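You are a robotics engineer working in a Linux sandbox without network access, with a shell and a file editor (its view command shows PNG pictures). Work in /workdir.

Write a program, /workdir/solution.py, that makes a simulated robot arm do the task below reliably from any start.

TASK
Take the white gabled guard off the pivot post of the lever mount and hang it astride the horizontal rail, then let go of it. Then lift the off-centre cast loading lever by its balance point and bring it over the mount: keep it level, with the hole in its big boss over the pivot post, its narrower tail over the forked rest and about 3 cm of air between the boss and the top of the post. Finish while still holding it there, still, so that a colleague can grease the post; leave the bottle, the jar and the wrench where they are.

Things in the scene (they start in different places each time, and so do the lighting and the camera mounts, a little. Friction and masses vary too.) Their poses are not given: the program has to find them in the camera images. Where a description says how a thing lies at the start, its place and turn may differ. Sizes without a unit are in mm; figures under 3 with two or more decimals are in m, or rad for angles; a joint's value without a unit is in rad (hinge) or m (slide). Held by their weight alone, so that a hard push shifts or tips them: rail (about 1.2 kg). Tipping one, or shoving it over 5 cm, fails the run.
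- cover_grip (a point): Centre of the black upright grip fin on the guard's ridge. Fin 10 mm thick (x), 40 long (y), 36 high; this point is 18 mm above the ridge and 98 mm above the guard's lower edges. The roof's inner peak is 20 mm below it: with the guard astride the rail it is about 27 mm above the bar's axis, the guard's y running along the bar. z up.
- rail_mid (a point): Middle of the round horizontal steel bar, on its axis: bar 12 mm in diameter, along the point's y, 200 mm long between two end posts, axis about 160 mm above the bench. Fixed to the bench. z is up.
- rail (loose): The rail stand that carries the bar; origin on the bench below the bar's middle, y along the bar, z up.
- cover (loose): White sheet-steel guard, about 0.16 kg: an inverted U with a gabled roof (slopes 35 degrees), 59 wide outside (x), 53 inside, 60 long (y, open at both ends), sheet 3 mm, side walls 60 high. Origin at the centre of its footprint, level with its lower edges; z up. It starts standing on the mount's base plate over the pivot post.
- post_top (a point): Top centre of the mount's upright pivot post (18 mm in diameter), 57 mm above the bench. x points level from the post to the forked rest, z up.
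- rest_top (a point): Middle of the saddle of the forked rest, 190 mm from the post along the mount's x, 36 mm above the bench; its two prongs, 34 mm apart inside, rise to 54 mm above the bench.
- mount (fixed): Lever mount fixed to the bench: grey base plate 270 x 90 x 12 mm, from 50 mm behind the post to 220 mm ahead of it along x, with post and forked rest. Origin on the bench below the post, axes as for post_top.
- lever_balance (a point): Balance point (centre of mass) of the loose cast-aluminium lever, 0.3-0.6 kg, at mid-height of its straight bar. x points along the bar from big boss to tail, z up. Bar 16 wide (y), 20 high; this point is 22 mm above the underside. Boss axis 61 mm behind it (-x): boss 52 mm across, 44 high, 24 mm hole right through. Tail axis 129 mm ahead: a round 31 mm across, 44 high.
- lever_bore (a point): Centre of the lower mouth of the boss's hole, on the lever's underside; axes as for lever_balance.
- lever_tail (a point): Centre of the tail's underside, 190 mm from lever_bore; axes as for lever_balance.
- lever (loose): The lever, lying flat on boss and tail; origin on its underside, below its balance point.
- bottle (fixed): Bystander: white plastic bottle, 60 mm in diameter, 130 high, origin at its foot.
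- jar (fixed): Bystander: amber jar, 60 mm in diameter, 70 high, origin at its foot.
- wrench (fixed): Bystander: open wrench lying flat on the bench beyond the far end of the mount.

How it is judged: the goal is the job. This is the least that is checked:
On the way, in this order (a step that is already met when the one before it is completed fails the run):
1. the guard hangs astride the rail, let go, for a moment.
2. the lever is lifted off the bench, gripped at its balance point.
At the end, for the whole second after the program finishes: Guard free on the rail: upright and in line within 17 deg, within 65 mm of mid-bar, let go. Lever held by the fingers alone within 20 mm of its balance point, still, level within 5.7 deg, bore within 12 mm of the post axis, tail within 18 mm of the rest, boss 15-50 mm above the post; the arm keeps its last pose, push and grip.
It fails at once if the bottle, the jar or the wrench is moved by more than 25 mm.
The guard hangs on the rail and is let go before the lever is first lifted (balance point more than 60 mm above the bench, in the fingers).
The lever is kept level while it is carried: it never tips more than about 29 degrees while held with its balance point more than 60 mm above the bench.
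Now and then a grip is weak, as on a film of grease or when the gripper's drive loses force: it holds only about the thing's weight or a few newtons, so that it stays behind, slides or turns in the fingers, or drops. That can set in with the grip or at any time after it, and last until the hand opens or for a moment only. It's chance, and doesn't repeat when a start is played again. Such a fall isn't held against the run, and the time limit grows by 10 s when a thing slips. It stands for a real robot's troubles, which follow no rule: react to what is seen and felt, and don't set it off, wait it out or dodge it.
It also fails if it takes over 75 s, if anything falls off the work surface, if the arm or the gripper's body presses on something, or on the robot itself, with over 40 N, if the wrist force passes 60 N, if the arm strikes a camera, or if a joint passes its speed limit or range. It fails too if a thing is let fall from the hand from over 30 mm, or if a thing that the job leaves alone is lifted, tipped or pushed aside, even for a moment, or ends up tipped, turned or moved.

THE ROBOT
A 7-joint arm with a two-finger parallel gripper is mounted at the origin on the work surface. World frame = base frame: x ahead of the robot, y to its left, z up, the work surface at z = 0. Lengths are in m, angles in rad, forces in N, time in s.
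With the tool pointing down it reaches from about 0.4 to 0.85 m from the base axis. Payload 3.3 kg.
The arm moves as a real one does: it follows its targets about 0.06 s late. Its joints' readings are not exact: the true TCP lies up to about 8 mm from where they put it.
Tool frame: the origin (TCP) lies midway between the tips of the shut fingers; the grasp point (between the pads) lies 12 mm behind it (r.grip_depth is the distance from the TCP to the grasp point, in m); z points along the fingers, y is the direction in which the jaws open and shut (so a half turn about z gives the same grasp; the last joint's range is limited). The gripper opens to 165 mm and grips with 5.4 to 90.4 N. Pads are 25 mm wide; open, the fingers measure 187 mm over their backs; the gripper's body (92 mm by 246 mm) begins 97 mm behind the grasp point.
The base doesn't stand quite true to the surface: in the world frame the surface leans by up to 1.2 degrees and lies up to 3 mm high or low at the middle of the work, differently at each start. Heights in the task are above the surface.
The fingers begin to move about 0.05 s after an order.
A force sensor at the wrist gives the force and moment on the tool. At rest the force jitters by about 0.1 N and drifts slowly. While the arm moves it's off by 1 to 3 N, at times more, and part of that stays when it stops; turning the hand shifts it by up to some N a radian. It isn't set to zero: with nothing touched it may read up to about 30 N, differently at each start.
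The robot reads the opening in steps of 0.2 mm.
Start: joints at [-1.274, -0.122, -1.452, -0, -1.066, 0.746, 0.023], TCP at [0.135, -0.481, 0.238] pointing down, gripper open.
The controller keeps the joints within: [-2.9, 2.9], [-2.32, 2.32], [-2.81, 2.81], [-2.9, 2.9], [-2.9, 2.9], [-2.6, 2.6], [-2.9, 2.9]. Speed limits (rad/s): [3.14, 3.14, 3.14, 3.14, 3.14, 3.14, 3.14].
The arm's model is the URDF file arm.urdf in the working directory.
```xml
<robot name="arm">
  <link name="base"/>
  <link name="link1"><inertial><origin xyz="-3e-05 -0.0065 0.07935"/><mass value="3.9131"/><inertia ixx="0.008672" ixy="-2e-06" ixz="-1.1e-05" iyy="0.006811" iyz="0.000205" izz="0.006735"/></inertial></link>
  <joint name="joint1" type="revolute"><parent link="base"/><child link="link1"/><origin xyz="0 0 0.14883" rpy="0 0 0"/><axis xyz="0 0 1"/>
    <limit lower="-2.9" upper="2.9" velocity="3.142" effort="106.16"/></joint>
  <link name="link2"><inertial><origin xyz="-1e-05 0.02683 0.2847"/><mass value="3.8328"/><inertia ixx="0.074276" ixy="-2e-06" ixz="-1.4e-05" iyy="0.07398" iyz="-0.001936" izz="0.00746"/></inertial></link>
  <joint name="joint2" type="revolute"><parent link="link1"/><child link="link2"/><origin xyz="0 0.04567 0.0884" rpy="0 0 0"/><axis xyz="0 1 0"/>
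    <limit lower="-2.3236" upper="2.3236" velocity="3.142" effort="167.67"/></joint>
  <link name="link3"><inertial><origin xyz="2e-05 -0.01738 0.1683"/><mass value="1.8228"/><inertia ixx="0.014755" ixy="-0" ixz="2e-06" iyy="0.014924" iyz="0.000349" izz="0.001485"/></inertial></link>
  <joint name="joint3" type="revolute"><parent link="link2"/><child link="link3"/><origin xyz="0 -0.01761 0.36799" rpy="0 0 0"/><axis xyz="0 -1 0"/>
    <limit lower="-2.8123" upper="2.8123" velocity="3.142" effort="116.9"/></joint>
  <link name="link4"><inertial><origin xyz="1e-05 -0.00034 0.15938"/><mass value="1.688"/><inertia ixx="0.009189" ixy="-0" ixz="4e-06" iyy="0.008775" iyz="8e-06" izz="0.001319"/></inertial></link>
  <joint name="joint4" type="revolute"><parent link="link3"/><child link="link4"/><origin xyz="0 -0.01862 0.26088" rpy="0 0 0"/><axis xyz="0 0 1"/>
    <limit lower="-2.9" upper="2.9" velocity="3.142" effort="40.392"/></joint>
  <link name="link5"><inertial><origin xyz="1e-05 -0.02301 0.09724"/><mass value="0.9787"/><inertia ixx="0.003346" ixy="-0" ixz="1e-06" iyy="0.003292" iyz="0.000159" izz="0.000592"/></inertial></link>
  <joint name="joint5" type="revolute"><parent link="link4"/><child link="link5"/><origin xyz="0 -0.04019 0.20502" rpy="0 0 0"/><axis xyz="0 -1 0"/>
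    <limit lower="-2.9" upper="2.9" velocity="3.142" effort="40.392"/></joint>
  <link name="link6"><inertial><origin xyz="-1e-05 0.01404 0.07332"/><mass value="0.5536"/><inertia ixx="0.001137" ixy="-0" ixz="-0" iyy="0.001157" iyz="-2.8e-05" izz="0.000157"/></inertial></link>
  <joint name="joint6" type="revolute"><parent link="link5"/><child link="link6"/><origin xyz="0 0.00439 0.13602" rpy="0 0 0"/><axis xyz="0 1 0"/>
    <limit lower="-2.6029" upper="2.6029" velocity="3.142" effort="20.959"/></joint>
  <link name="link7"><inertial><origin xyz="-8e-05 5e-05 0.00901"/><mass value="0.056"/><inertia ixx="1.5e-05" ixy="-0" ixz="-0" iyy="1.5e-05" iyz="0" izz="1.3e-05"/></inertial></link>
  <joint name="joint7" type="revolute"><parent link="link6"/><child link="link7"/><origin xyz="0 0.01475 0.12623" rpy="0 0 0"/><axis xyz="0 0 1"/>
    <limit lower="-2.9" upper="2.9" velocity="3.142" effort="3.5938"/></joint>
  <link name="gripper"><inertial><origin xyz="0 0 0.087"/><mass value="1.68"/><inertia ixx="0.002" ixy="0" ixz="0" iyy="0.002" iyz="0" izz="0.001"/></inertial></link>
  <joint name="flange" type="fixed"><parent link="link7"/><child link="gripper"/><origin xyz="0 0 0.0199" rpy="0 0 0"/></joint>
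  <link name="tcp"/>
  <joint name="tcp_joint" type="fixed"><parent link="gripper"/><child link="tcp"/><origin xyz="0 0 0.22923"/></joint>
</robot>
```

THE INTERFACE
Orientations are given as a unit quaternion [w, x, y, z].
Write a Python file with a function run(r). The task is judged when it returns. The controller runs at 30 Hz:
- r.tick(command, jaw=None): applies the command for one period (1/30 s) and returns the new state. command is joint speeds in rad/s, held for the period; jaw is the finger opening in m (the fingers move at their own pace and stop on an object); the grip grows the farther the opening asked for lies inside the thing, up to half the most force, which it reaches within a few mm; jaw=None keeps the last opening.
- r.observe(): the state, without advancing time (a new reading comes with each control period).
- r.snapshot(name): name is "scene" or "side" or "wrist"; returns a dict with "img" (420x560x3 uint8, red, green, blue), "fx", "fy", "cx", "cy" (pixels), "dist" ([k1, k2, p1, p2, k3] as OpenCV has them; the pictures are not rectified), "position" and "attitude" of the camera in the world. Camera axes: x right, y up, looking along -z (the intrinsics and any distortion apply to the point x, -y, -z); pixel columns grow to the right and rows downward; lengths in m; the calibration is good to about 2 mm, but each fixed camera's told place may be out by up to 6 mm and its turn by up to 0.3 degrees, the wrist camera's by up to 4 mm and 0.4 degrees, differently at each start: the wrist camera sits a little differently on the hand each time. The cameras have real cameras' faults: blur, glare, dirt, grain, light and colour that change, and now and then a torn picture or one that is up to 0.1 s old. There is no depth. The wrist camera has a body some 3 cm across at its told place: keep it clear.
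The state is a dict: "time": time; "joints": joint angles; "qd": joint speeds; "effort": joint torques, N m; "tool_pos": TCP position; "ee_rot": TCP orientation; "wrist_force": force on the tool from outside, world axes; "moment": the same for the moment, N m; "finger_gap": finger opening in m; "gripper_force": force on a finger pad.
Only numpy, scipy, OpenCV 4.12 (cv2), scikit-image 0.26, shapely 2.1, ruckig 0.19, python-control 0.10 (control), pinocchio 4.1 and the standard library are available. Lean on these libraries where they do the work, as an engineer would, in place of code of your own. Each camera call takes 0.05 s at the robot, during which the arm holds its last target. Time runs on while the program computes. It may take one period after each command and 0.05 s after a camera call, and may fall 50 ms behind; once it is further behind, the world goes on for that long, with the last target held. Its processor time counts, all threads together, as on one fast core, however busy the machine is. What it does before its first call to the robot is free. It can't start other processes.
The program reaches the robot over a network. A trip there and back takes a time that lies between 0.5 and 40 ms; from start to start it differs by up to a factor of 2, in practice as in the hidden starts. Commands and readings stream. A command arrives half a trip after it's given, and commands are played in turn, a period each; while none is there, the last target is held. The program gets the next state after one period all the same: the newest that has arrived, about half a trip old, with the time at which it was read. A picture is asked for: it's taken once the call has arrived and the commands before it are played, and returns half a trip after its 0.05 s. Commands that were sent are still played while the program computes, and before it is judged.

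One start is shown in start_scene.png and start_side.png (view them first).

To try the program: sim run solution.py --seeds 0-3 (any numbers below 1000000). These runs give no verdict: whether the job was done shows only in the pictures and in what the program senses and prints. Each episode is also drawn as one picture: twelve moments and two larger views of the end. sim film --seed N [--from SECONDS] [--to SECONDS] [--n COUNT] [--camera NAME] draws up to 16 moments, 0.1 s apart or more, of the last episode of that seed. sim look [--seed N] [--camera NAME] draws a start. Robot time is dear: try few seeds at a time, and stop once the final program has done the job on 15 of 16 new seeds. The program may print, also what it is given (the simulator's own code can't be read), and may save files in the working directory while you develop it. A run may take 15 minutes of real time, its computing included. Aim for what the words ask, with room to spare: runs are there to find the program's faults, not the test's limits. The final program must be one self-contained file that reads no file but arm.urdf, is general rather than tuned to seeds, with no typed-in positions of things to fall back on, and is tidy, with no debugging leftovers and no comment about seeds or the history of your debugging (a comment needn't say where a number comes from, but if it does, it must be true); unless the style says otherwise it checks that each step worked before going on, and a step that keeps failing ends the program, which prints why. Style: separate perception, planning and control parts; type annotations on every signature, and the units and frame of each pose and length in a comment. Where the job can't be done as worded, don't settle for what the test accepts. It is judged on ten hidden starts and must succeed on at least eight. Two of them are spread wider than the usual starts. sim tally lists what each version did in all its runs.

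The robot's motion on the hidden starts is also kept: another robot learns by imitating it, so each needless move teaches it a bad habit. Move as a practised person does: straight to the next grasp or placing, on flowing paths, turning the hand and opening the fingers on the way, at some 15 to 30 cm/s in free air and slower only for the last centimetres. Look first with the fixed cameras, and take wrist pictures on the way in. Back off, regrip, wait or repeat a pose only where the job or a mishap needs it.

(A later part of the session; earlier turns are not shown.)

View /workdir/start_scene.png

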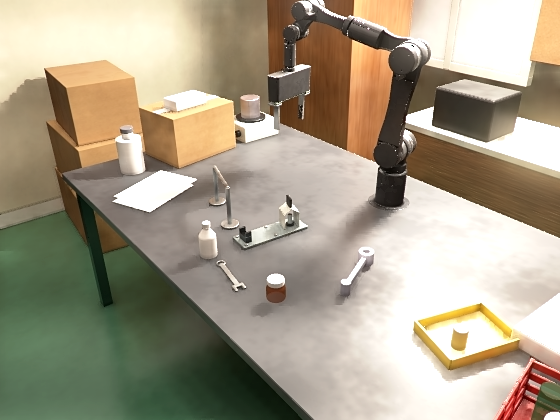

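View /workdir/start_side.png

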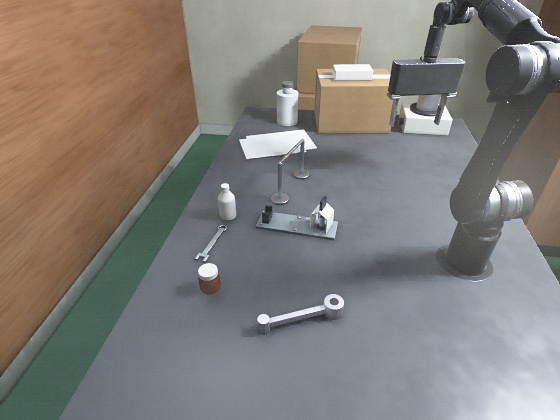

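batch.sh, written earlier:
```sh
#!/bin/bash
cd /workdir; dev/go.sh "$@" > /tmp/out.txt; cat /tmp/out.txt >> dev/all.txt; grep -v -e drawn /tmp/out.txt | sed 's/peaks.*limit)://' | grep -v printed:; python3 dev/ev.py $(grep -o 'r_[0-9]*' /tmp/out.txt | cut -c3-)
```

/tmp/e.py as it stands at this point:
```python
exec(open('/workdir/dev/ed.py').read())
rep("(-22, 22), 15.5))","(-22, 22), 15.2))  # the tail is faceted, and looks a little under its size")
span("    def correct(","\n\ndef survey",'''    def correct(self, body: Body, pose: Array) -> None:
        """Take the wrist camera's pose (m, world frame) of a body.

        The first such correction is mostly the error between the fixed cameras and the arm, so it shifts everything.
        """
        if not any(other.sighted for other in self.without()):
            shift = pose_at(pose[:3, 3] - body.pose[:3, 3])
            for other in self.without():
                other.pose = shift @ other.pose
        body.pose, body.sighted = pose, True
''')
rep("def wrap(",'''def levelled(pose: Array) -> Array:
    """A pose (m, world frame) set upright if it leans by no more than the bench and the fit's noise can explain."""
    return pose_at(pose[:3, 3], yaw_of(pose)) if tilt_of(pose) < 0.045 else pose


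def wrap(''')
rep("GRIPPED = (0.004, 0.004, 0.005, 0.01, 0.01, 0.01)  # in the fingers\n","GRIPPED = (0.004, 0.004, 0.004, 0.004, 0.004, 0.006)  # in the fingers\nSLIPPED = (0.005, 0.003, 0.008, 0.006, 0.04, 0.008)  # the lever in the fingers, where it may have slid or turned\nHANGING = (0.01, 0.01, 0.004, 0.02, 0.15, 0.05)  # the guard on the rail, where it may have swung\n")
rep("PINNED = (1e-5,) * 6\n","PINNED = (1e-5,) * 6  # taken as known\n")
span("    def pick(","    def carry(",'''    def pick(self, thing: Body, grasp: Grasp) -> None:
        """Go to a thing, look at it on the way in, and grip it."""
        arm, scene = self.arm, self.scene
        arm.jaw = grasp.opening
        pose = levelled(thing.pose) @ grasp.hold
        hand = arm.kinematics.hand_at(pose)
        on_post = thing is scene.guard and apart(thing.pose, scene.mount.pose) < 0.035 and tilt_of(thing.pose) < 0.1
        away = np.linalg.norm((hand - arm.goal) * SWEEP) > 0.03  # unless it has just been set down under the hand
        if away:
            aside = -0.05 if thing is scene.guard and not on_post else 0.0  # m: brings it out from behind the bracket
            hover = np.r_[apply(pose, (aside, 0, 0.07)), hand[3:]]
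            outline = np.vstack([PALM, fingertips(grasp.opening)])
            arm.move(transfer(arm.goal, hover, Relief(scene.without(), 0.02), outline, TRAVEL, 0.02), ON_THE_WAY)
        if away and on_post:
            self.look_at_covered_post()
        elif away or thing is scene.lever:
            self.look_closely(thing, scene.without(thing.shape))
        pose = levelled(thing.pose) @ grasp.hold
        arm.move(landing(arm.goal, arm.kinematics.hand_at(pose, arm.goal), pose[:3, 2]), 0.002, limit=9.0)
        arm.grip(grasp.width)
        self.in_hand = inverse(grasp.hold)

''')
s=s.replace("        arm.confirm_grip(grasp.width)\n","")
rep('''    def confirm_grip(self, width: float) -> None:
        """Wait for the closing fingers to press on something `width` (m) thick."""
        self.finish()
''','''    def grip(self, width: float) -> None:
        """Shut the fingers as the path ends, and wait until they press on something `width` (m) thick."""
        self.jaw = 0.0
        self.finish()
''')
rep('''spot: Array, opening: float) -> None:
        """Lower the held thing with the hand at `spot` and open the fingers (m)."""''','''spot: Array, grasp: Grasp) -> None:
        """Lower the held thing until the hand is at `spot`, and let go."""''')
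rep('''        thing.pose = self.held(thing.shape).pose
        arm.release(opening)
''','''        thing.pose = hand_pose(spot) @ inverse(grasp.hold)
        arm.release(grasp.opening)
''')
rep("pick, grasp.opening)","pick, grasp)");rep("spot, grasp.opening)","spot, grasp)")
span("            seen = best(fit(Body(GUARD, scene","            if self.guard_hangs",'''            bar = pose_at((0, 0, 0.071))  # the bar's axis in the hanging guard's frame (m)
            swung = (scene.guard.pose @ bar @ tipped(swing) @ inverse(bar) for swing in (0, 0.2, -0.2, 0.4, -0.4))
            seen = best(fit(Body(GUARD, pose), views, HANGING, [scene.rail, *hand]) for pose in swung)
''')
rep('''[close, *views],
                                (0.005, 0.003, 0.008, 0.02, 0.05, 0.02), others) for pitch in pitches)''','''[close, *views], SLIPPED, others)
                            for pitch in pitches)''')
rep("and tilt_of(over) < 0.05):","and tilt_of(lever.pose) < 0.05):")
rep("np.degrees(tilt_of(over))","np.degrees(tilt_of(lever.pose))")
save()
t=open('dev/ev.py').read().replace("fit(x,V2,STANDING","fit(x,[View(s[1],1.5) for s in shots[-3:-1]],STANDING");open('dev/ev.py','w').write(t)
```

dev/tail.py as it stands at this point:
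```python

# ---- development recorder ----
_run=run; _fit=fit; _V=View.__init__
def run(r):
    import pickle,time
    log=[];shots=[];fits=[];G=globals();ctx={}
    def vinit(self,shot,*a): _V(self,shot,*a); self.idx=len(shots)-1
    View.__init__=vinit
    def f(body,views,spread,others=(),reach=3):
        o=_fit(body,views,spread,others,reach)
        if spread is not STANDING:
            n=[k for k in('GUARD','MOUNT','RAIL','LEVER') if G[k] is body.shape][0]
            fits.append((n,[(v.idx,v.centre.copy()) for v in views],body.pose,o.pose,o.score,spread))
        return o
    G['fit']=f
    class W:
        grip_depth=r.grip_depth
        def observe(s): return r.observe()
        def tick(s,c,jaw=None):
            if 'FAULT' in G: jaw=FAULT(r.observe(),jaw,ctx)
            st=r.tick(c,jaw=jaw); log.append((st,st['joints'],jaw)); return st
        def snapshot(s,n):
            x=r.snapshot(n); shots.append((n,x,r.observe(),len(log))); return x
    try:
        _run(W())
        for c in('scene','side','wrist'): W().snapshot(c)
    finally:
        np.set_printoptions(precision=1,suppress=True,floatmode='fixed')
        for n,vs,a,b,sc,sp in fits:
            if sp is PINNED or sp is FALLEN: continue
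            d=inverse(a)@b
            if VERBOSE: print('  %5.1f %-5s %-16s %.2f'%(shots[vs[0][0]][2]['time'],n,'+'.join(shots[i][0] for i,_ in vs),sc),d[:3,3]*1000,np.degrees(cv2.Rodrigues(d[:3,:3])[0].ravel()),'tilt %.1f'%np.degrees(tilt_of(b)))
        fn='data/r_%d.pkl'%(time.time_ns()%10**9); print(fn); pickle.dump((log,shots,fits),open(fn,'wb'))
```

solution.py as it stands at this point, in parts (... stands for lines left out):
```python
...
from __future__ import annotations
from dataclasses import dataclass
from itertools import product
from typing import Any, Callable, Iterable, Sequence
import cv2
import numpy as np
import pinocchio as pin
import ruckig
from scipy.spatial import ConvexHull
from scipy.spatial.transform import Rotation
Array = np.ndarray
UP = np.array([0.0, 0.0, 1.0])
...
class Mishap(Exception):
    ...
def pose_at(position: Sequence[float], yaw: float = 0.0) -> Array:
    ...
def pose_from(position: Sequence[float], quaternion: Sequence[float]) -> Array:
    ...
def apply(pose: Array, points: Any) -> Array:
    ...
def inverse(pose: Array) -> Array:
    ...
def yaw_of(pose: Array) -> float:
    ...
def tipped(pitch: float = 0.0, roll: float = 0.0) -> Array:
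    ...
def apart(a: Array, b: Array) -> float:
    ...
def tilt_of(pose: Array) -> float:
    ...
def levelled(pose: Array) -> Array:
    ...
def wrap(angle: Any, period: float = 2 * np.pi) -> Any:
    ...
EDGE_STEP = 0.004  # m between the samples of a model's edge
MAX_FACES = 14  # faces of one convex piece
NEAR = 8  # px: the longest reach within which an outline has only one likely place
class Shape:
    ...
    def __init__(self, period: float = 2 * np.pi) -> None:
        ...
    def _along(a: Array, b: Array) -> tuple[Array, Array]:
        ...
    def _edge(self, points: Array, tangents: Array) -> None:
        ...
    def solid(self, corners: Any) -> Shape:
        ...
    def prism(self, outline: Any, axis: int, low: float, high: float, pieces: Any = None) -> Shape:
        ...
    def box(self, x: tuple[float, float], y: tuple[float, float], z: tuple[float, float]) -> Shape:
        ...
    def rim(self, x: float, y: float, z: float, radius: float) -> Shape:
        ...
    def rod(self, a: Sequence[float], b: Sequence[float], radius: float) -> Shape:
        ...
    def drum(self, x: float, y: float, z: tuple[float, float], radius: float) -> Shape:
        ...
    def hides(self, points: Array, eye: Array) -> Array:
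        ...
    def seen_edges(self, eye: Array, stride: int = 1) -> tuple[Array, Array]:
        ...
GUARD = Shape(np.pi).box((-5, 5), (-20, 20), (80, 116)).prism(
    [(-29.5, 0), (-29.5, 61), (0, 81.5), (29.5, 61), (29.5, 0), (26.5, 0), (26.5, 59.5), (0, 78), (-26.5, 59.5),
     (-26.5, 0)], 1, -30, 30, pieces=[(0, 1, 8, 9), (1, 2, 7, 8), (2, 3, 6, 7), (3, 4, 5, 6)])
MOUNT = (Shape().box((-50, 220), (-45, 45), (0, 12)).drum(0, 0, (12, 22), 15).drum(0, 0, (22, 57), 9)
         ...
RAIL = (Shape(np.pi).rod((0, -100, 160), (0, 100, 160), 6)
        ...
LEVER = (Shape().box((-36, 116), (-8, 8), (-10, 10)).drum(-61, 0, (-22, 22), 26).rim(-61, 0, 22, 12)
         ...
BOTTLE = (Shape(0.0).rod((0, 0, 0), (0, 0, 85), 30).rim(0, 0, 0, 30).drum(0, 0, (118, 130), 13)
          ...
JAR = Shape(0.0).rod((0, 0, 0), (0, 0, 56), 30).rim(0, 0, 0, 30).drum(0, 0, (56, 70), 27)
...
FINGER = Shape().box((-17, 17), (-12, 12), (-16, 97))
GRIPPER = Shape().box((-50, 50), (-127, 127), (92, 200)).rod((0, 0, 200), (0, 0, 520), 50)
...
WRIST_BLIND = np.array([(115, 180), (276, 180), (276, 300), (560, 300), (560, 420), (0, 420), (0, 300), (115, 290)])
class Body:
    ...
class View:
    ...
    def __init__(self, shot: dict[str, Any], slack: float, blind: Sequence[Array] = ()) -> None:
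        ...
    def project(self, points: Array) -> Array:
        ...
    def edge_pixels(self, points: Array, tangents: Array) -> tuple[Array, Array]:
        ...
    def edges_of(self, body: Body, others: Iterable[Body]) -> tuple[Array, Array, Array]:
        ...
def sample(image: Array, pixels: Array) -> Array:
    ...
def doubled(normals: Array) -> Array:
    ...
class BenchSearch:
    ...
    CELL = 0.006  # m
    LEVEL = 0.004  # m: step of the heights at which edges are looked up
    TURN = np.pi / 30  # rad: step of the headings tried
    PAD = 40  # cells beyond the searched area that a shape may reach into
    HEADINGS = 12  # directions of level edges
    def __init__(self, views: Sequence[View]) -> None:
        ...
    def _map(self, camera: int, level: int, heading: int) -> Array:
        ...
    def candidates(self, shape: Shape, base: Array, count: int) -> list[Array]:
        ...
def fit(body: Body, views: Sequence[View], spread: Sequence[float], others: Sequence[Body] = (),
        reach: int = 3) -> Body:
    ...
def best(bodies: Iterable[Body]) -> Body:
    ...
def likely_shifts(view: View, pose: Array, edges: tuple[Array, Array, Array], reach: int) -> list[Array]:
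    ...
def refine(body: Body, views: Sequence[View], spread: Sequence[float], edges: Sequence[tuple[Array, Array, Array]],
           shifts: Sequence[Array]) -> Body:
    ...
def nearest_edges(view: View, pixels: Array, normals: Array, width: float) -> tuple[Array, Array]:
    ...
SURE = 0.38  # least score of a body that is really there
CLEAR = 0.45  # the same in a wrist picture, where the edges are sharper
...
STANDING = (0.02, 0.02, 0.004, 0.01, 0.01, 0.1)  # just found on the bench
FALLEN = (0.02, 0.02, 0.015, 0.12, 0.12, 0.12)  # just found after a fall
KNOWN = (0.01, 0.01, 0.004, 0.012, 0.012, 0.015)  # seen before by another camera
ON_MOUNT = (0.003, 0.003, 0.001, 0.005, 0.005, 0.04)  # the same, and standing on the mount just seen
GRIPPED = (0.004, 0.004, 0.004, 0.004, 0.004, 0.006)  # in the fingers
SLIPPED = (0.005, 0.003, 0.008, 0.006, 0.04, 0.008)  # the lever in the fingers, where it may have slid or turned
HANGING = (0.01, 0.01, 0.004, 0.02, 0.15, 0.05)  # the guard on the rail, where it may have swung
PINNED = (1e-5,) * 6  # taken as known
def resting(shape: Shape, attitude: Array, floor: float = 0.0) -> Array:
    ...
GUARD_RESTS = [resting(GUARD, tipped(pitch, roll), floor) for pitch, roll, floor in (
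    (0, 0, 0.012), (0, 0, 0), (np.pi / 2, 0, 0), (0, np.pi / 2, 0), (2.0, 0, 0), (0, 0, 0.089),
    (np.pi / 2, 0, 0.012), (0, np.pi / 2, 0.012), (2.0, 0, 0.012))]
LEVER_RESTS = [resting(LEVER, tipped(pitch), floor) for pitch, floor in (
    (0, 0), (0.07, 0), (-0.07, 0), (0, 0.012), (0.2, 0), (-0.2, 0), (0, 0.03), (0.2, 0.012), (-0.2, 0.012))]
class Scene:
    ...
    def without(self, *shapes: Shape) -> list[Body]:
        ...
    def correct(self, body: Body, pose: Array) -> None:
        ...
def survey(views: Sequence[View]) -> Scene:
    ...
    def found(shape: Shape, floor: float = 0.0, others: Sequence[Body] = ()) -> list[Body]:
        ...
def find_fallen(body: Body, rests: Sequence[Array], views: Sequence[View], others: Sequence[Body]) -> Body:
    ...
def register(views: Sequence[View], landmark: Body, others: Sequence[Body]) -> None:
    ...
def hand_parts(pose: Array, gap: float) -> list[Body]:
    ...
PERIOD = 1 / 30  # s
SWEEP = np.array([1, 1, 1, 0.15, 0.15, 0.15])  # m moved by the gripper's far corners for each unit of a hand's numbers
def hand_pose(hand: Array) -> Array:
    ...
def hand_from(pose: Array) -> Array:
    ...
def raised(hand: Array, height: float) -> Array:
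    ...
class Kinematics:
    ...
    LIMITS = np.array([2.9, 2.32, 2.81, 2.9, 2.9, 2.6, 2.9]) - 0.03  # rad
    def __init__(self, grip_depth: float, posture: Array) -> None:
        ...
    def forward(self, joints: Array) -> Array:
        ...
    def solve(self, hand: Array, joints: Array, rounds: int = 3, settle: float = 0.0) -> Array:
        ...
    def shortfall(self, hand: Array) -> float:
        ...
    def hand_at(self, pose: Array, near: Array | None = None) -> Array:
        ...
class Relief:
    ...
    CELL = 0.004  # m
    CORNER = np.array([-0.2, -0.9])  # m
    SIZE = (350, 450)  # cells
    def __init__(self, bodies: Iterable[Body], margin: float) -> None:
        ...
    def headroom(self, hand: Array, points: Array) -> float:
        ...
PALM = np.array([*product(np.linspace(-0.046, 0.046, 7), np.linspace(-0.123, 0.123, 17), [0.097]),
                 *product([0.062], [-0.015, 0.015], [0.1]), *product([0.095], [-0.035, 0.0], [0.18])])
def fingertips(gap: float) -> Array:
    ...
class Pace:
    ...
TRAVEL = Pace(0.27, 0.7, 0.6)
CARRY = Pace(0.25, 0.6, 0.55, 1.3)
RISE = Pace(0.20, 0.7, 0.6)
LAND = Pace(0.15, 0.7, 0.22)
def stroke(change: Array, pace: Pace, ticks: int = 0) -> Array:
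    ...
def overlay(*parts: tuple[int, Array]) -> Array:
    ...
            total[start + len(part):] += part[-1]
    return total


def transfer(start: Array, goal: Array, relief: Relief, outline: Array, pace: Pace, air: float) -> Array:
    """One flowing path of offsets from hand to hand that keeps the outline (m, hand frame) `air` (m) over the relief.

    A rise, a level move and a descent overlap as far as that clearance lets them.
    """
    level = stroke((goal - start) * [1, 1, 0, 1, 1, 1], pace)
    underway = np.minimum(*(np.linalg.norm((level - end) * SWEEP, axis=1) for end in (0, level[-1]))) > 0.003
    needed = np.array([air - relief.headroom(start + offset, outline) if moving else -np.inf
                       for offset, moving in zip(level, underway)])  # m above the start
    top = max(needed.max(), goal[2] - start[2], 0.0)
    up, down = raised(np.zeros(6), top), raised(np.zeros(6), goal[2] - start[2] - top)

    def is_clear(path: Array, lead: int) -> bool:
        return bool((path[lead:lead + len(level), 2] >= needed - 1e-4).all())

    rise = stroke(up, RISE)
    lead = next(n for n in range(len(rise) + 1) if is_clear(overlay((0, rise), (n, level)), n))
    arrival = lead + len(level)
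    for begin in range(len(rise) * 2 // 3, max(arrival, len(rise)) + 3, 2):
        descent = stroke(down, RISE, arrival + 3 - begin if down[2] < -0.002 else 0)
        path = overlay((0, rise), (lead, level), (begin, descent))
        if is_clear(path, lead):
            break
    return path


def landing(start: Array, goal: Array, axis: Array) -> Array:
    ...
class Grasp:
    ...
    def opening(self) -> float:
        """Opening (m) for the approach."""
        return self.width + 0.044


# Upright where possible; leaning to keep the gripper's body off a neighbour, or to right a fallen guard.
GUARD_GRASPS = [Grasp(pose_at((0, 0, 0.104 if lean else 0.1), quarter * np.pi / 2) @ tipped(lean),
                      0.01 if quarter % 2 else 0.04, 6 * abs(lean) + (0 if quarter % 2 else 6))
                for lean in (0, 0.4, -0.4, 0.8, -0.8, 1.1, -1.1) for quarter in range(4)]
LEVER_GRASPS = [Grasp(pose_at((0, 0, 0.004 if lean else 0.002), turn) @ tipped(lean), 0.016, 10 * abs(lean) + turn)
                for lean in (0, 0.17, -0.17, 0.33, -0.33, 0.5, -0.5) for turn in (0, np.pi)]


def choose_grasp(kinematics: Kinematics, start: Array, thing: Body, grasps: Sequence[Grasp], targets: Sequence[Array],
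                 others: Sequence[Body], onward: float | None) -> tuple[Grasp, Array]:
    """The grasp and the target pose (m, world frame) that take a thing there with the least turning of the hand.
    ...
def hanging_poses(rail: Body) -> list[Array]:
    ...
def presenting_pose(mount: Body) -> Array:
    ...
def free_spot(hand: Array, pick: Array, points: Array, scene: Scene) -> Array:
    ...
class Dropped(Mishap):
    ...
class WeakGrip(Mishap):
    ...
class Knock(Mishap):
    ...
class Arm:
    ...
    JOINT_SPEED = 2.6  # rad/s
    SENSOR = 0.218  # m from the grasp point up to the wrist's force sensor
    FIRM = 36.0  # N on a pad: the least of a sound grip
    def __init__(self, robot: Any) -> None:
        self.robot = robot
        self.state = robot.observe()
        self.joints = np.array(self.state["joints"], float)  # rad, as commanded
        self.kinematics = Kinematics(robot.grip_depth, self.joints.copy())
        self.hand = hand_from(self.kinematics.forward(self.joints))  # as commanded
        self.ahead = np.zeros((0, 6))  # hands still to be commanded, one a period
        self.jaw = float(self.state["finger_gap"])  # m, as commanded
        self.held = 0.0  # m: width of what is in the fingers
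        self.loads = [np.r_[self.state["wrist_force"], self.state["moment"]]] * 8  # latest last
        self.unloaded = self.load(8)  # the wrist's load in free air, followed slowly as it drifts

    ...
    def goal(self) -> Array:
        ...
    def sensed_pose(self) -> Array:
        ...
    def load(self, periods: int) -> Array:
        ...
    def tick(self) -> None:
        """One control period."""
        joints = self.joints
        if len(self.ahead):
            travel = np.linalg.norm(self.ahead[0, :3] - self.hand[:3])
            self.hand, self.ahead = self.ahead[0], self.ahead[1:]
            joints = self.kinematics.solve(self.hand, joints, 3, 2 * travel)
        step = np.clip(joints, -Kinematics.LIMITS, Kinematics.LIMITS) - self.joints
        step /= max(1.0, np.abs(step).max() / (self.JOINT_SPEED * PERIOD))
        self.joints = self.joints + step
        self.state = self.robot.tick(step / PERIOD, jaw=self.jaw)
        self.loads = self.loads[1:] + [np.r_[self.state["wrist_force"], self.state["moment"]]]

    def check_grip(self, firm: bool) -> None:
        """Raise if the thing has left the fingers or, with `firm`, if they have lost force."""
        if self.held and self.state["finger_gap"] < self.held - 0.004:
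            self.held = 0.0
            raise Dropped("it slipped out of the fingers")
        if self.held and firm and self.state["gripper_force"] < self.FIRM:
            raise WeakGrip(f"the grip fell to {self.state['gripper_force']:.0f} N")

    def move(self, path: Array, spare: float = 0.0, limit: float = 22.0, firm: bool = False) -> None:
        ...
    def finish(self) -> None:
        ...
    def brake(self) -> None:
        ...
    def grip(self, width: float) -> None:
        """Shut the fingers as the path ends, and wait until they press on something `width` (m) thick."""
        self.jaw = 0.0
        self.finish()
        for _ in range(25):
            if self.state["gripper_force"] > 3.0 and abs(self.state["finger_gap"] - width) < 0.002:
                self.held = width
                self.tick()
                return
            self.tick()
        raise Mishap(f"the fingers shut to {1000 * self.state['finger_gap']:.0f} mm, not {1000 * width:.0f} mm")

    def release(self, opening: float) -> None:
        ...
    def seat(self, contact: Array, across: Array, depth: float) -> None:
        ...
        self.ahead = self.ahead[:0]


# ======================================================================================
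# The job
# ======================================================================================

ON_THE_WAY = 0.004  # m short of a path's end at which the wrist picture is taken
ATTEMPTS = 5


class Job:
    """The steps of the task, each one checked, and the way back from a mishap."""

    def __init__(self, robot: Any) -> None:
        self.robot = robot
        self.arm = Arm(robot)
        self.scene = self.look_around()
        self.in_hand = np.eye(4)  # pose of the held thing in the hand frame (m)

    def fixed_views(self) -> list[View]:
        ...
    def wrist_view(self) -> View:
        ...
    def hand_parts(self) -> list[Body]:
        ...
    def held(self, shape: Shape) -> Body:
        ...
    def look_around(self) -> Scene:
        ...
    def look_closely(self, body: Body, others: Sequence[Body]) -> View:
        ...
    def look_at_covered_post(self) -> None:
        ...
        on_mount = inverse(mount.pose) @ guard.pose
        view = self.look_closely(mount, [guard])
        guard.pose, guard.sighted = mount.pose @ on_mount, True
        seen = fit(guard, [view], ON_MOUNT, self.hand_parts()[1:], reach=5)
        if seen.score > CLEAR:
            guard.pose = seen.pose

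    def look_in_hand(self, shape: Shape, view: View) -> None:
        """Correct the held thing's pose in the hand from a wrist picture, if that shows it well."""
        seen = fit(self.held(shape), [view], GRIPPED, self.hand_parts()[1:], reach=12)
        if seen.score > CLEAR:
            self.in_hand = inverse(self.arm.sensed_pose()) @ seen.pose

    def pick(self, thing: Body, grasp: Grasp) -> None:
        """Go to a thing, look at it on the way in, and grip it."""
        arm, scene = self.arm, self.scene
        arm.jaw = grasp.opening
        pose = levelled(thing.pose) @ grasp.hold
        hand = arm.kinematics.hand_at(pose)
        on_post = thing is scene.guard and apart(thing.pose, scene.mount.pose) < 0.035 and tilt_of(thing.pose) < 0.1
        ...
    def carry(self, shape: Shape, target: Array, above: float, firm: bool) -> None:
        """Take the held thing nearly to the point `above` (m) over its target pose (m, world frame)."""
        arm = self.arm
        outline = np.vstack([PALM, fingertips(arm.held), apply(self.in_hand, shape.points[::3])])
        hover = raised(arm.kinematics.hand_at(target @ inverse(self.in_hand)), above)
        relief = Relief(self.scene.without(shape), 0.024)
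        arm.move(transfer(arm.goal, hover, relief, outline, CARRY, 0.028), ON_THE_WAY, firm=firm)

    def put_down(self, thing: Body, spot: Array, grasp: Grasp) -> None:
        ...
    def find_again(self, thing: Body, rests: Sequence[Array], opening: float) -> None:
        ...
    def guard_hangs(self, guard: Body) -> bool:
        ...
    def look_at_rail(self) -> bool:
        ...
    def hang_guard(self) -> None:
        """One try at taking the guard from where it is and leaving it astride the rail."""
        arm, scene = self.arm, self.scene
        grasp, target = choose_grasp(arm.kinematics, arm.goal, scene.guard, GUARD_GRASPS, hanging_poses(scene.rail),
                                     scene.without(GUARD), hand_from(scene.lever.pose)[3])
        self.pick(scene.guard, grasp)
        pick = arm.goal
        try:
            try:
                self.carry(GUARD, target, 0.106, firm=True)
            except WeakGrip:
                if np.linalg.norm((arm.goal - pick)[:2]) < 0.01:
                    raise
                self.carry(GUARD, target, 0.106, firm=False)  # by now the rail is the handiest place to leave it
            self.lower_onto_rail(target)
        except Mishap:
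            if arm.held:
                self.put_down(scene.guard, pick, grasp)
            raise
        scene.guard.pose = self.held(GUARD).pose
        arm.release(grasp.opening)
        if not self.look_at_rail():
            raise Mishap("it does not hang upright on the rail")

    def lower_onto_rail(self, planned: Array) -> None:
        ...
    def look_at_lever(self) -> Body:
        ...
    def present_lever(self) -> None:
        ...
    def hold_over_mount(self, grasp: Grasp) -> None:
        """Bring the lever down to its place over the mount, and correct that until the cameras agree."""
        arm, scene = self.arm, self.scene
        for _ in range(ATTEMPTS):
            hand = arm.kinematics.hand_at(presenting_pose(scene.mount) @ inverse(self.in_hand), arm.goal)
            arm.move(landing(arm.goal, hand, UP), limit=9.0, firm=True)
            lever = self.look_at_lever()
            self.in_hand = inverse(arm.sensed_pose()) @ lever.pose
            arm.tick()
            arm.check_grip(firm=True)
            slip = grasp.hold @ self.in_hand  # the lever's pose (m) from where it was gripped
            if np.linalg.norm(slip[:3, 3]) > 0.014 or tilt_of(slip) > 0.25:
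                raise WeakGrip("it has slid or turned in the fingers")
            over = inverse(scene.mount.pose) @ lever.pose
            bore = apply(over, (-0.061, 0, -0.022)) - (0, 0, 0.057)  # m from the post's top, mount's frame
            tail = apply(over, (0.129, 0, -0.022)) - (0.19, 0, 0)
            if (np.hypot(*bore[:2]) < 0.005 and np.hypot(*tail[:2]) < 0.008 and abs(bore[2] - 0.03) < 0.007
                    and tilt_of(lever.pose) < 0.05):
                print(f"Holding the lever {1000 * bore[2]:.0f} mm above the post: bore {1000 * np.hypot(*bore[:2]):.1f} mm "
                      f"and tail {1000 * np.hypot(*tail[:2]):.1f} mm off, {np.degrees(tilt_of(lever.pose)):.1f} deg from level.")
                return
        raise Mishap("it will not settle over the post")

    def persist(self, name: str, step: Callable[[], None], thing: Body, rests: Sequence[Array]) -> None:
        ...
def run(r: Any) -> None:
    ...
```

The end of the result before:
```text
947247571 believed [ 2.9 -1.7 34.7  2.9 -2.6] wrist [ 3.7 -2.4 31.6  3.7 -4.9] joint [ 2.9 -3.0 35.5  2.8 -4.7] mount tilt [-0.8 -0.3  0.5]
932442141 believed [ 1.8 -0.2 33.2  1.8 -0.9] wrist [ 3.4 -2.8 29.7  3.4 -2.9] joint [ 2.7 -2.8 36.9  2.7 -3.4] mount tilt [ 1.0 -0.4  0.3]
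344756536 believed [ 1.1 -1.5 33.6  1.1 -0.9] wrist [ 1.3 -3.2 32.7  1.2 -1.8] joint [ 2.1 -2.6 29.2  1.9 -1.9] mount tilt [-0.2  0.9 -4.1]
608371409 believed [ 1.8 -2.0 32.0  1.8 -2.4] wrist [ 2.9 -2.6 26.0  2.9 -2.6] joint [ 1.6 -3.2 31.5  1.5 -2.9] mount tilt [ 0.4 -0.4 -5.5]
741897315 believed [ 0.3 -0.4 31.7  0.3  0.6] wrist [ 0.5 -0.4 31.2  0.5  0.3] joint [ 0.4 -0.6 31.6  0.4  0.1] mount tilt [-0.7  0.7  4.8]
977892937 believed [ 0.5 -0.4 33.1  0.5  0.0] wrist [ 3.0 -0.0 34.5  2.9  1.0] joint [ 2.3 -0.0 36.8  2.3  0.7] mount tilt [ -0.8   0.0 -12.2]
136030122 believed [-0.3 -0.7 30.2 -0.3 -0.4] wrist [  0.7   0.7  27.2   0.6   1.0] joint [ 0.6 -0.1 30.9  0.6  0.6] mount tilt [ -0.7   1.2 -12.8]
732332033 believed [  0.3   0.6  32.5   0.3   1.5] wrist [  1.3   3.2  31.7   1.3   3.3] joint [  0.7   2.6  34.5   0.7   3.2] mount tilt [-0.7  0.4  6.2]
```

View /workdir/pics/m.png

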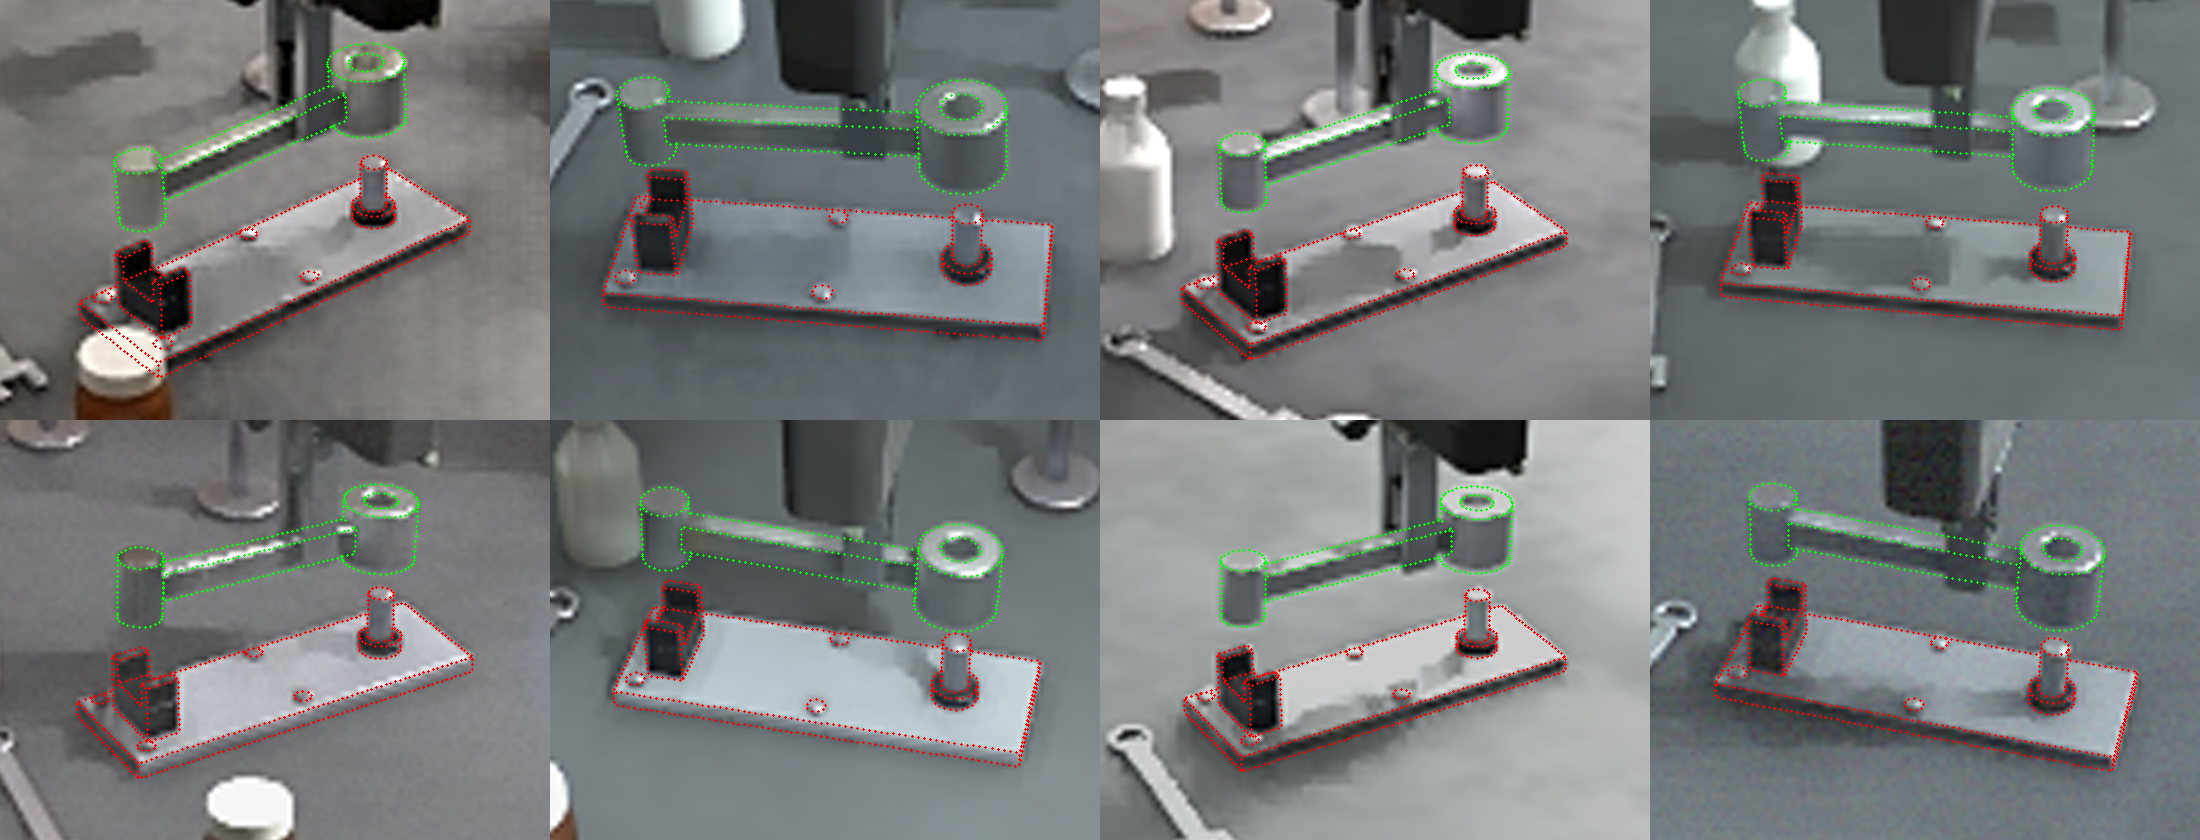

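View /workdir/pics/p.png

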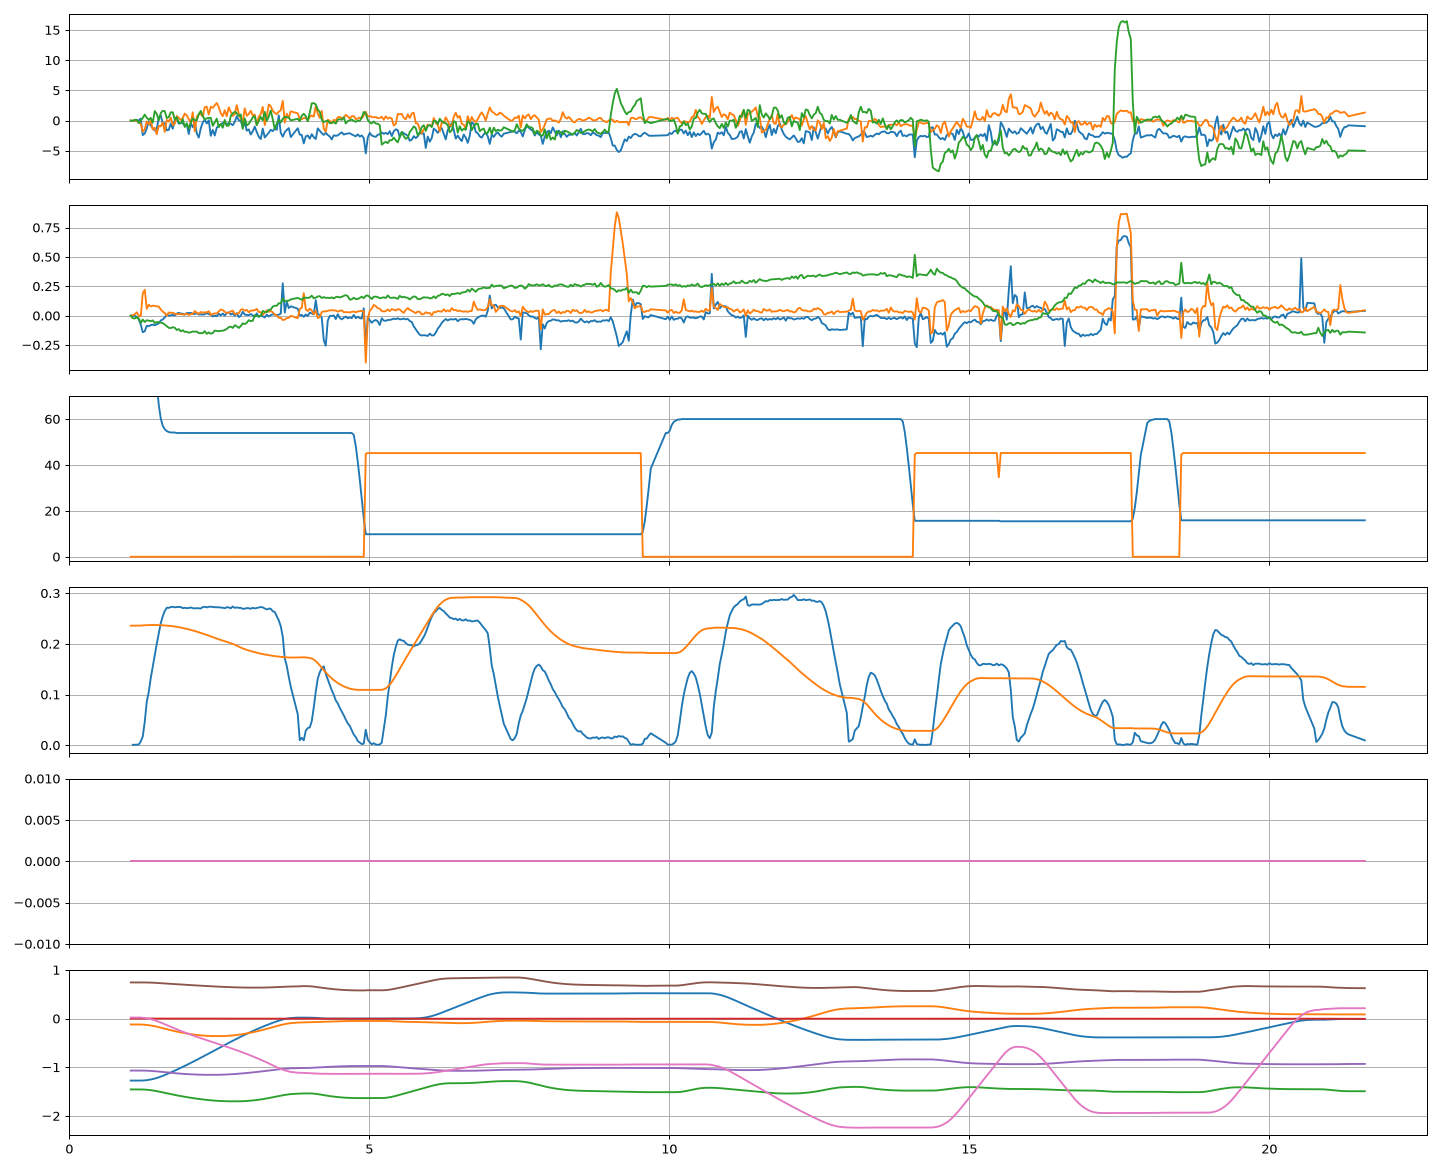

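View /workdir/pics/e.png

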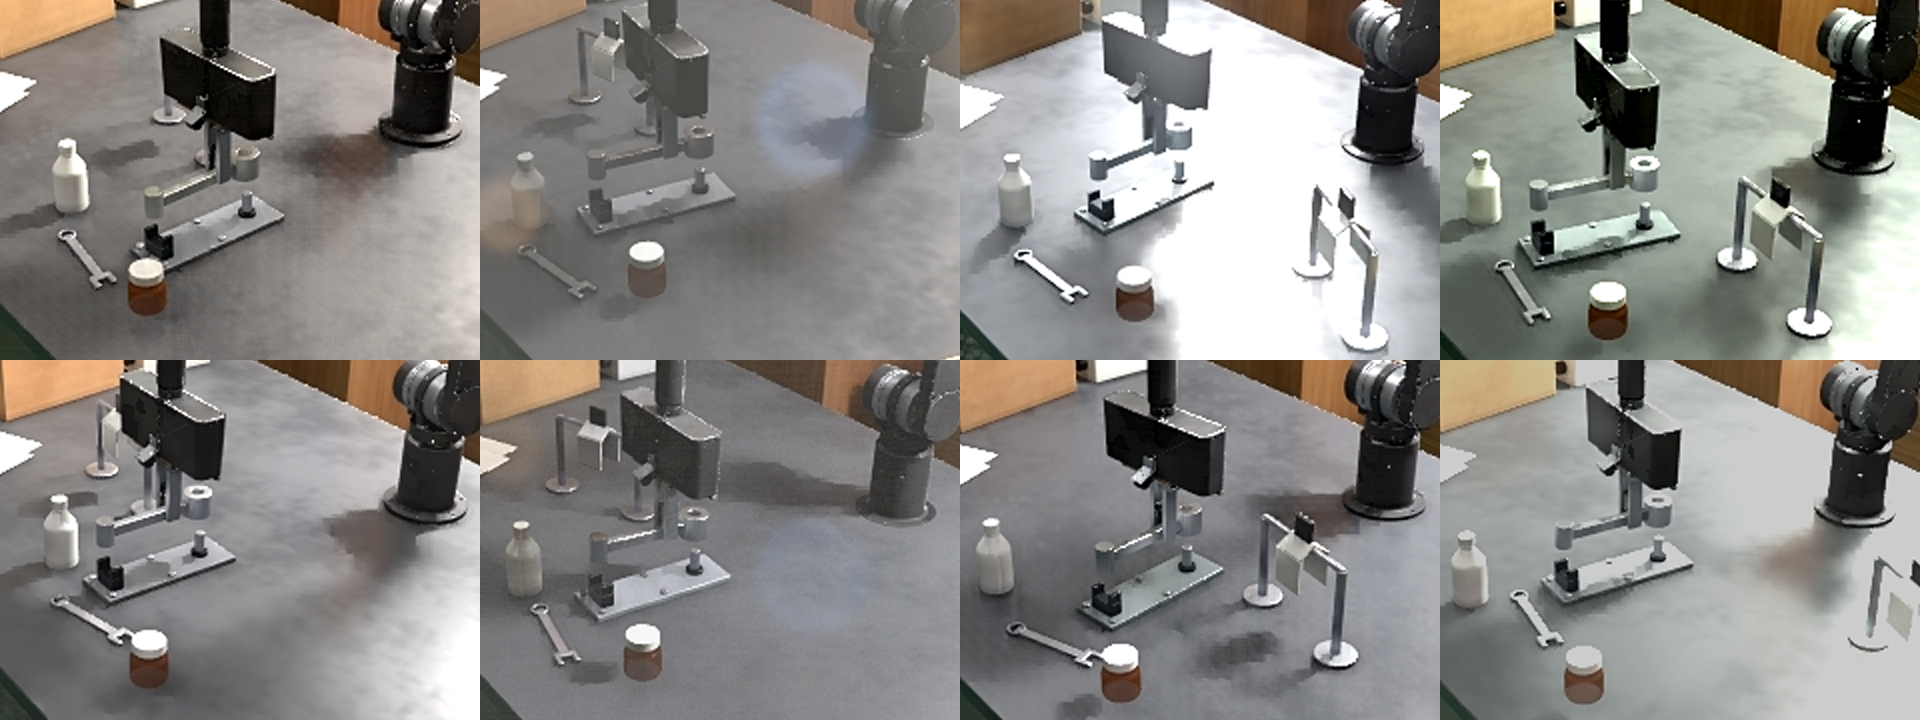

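```bash
cd /workdir; cat > /tmp/e.py <<'E'
exec(open('/workdir/dev/ed.py').read())
rep("top = max(needed.max(), goal","top = max(needed.max() + 0.012, goal")
rep("    A rise, a level move and a descent overlap as far as that clearance lets them.","    A rise, a level move and a descent overlap as far as that clearance lets them; rising a little higher than\n    needed rounds the corners.")
rep("outline, CARRY, 0.028)","outline, CARRY, 0.022)")
rep("outline, TRAVEL, 0.02)","outline, TRAVEL, 0.016)")
rep("ON_THE_WAY = 0.004","ON_THE_WAY = 0.007")
rep("(0, 0, 0.004 if lean else 0.002)","(0, 0, 0.002 if lean else 0.0)")
rep("self.carry(GUARD, target, 0.106, firm=True)","self.carry(GUARD, target, 0.11, firm=True)")
rep("self.carry(GUARD, target, 0.106, firm=False)","self.carry(GUARD, target, 0.11, firm=False)")
rep('''        if self.held and firm and self.state["gripper_force"] < self.FIRM:''','''        if self.held and firm and self.weak_periods >= 3:''')
rep('''        self.loads = self.loads[1:]''','''        self.weak_periods = self.weak_periods + 1 if self.state["gripper_force"] < self.FIRM else 0
        self.loads = self.loads[1:]''')
rep("self.held = width\n","self.held, self.weak_periods = width, 0\n")
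rep("        self.loads = [np","        self.weak_periods = 0  # for how long the pads' force has been too low\n        self.loads = [np")
rep('''        self.scene = self.look_around()
''','''        self.camera_to_hand = inverse(self.wrist_view().pose) @ self.arm.sensed_pose()  # m; the arm is at rest
        self.scene = self.look_around()
''')
span("    def look_in_hand(","    def pick(",'''    def look_in_hand(self, shape: Shape, view: View) -> None:
        """Correct the held thing's pose in the hand from a wrist picture, if that shows it well."""
        pose = view.pose @ self.camera_to_hand
        seen = fit(Body(shape, pose @ self.in_hand), [view], GRIPPED, hand_parts(pose, self.arm.held)[1:], reach=12)
        if seen.score > CLEAR:
            self.in_hand = inverse(pose) @ seen.pose

''')
rep('''            slip = grasp.hold @ self.in_hand  # the lever's pose (m) from where it was gripped
            if np.linalg.norm(slip[:3, 3]) > 0.014 or tilt_of(slip) > 0.25:''','''            if np.linalg.norm(self.in_hand[:3, 3]) > 0.014 or tilt_of(grasp.hold @ self.in_hand) > 0.25:''')
rep("abs(bore[2] - 0.03) < 0.007","0.023 < bore[2] < 0.039")
save()
t=open('dev/tail.py').read()
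t=t.replace("st=r.tick(c,jaw=jaw); log","st=dict(r.tick(c,jaw=jaw))\n            if ctx.get('mask') and st['finger_gap']>.003: st['gripper_force']=45.\n            log");open('dev/tail.py','w').write(t)
for f in('ev','t6'):
    t=open(f'dev/{f}.py').read().replace("shots[:2]","shots[1:3]");open(f'dev/{f}.py','w').write(t)
E
python3 /tmp/e.py
cat > dev/drop.py <<'E'
import random,time as _t
_rng=random.Random(_t.time_ns())
PLAN={'g':_rng.uniform(*GT) if GT else None,'l':_rng.uniform(*LT) if LT else None}
def FAULT(st,jaw,c):
    k='l' if abs(st['finger_gap']-.016)<.002 else 'g'
    if c.get('until',0)>st['time']: return c['w'] if jaw==0 else jaw
    c['mask']=False
    if st['gripper_force']>30 and PLAN[k] is not None:
        c.setdefault('t'+k,st['time'])
        if st['time']-c['t'+k]>PLAN[k]:
            print('INJECT',k,round(PLAN[k],2),round(st['time'],1),st['tool_pos'].round(3));PLAN[k]=None;c['until']=st['time']+.15;c['w']=st['finger_gap']+.003;c['mask']=True
    return jaw
E
(echo "GT=(.4,2.4);LT=(.4,2.6)"; cat dev/drop.py) > /tmp/f.py; dev/batch.sh 28-31 0 /tmp/f.py
```

View /workdir/pics/e.png

```text
seed 28: ran (8.43 s, 0.82 s of it while the program computed)
   {'wrist_N': 2.29, 'joint_speed': 0.25}
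    4.4 s, guard, try 1: the wrist camera does not show what it should
    5.0 s, guard, try 2: the wrist camera does not show what it should
    5.6 s, guard, try 3: the wrist camera does not show what it should
    6.2 s, guard, try 4: the wrist camera does not show what it should
    6.8 s, guard, try 5: the wrist camera does not show what it should
    Stopped: 5 tries with the guard have failed.
    data/r_676384925.pkl
seed 29: ran (12.95 s, 1.4 s of it while the program computed)
   {'wrist_N': 3.41, 'joint_speed': 0.75}
    INJECT g 1.78 6.2 [0.379 0.132 0.292]
    7.0 s, guard, try 1: it slipped out of the fingers
    9.4 s, guard, try 2: the wrist camera does not show what it should
    10.1 s, guard, try 3: the wrist camera does not show what it should
    10.7 s, guard, try 4: the wrist camera does not show what it should
    11.3 s, guard, try 5: the wrist camera does not show what it should
    Stopped: 5 tries with the guard have failed.
    data/r_495932006.pkl
seed 30: ran (26.97 s, 2.48 s of it while the program computed)
   {'wrist_N': 8.8, 'joint_speed': 0.4}
    INJECT g 1.93 6.7 [ 0.508 -0.307  0.293]
    7.2 s, guard, try 1: it slipped out of the fingers
    INJECT l 2.41 20.1 [ 0.488 -0.077  0.126]
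    20.8 s, lever, try 1: it slipped out of the fingers
    Holding the lever 30 mm above the post: bore 3.2 mm and tail 3.6 mm off, 0.2 deg from level.
    data/r_11639227.pkl
seed 31: ran (10.49 s, 1.41 s of it while the program computed)
   {'wrist_N': 3.9, 'joint_speed': 0.29}
    INJECT g 1.48 6.5 [0.529 0.176 0.297]
    7.2 s, guard, try 1: it slipped out of the fingers
    7.5 s, guard, try 2: no grasp is both within reach and clear of the other things
    8.3 s, guard, try 3: no grasp is both within reach and clear of the other things
    8.5 s, guard, try 4: no grasp is both within reach and clear of the other things
    8.8 s, guard, try 5: no grasp is both within reach and clear of the other things
    Stopped: 5 tries with the guard have failed.
    data/r_921047499.pkl
4 run
 676384925 lever 0.17 bore [-0.8 -3.2  7.8] tail [-1.0  1.1] tilt 2.7 | guard 0.29 [ -4.2 -22.8  87.1] tilt 0.3 | by [ 1.0  0.3] gap 53.9 F 0
 495932006 lever 0.14 bore [  6.5   4.8  27.1] tail [ 6.2  5.7] tilt 3.1 | guard 0.21 [-6.6 -0.5 86.1] tilt 6.6 | by [ 0.3  2.2] gap 53.9 F 0
  11639227 lever 0.55 bore [ 1.4 -3.0 29.9] tail [ 1.4  1.0] tilt 0.9 | guard 0.61 [-4.1  0.5 86.0] tilt 0.7 | by [ 1.5  0.6] gap 15.9 F 45
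 921047499 lever 0.09 bore [  5.9  24.2  25.5] tail [  5.6  32.6] tilt 1.7 | guard 0.20 [ 11.1  11.2  88.7] tilt 0.9 | by [ 5.0  0.6] gap 60.0 F 0
```

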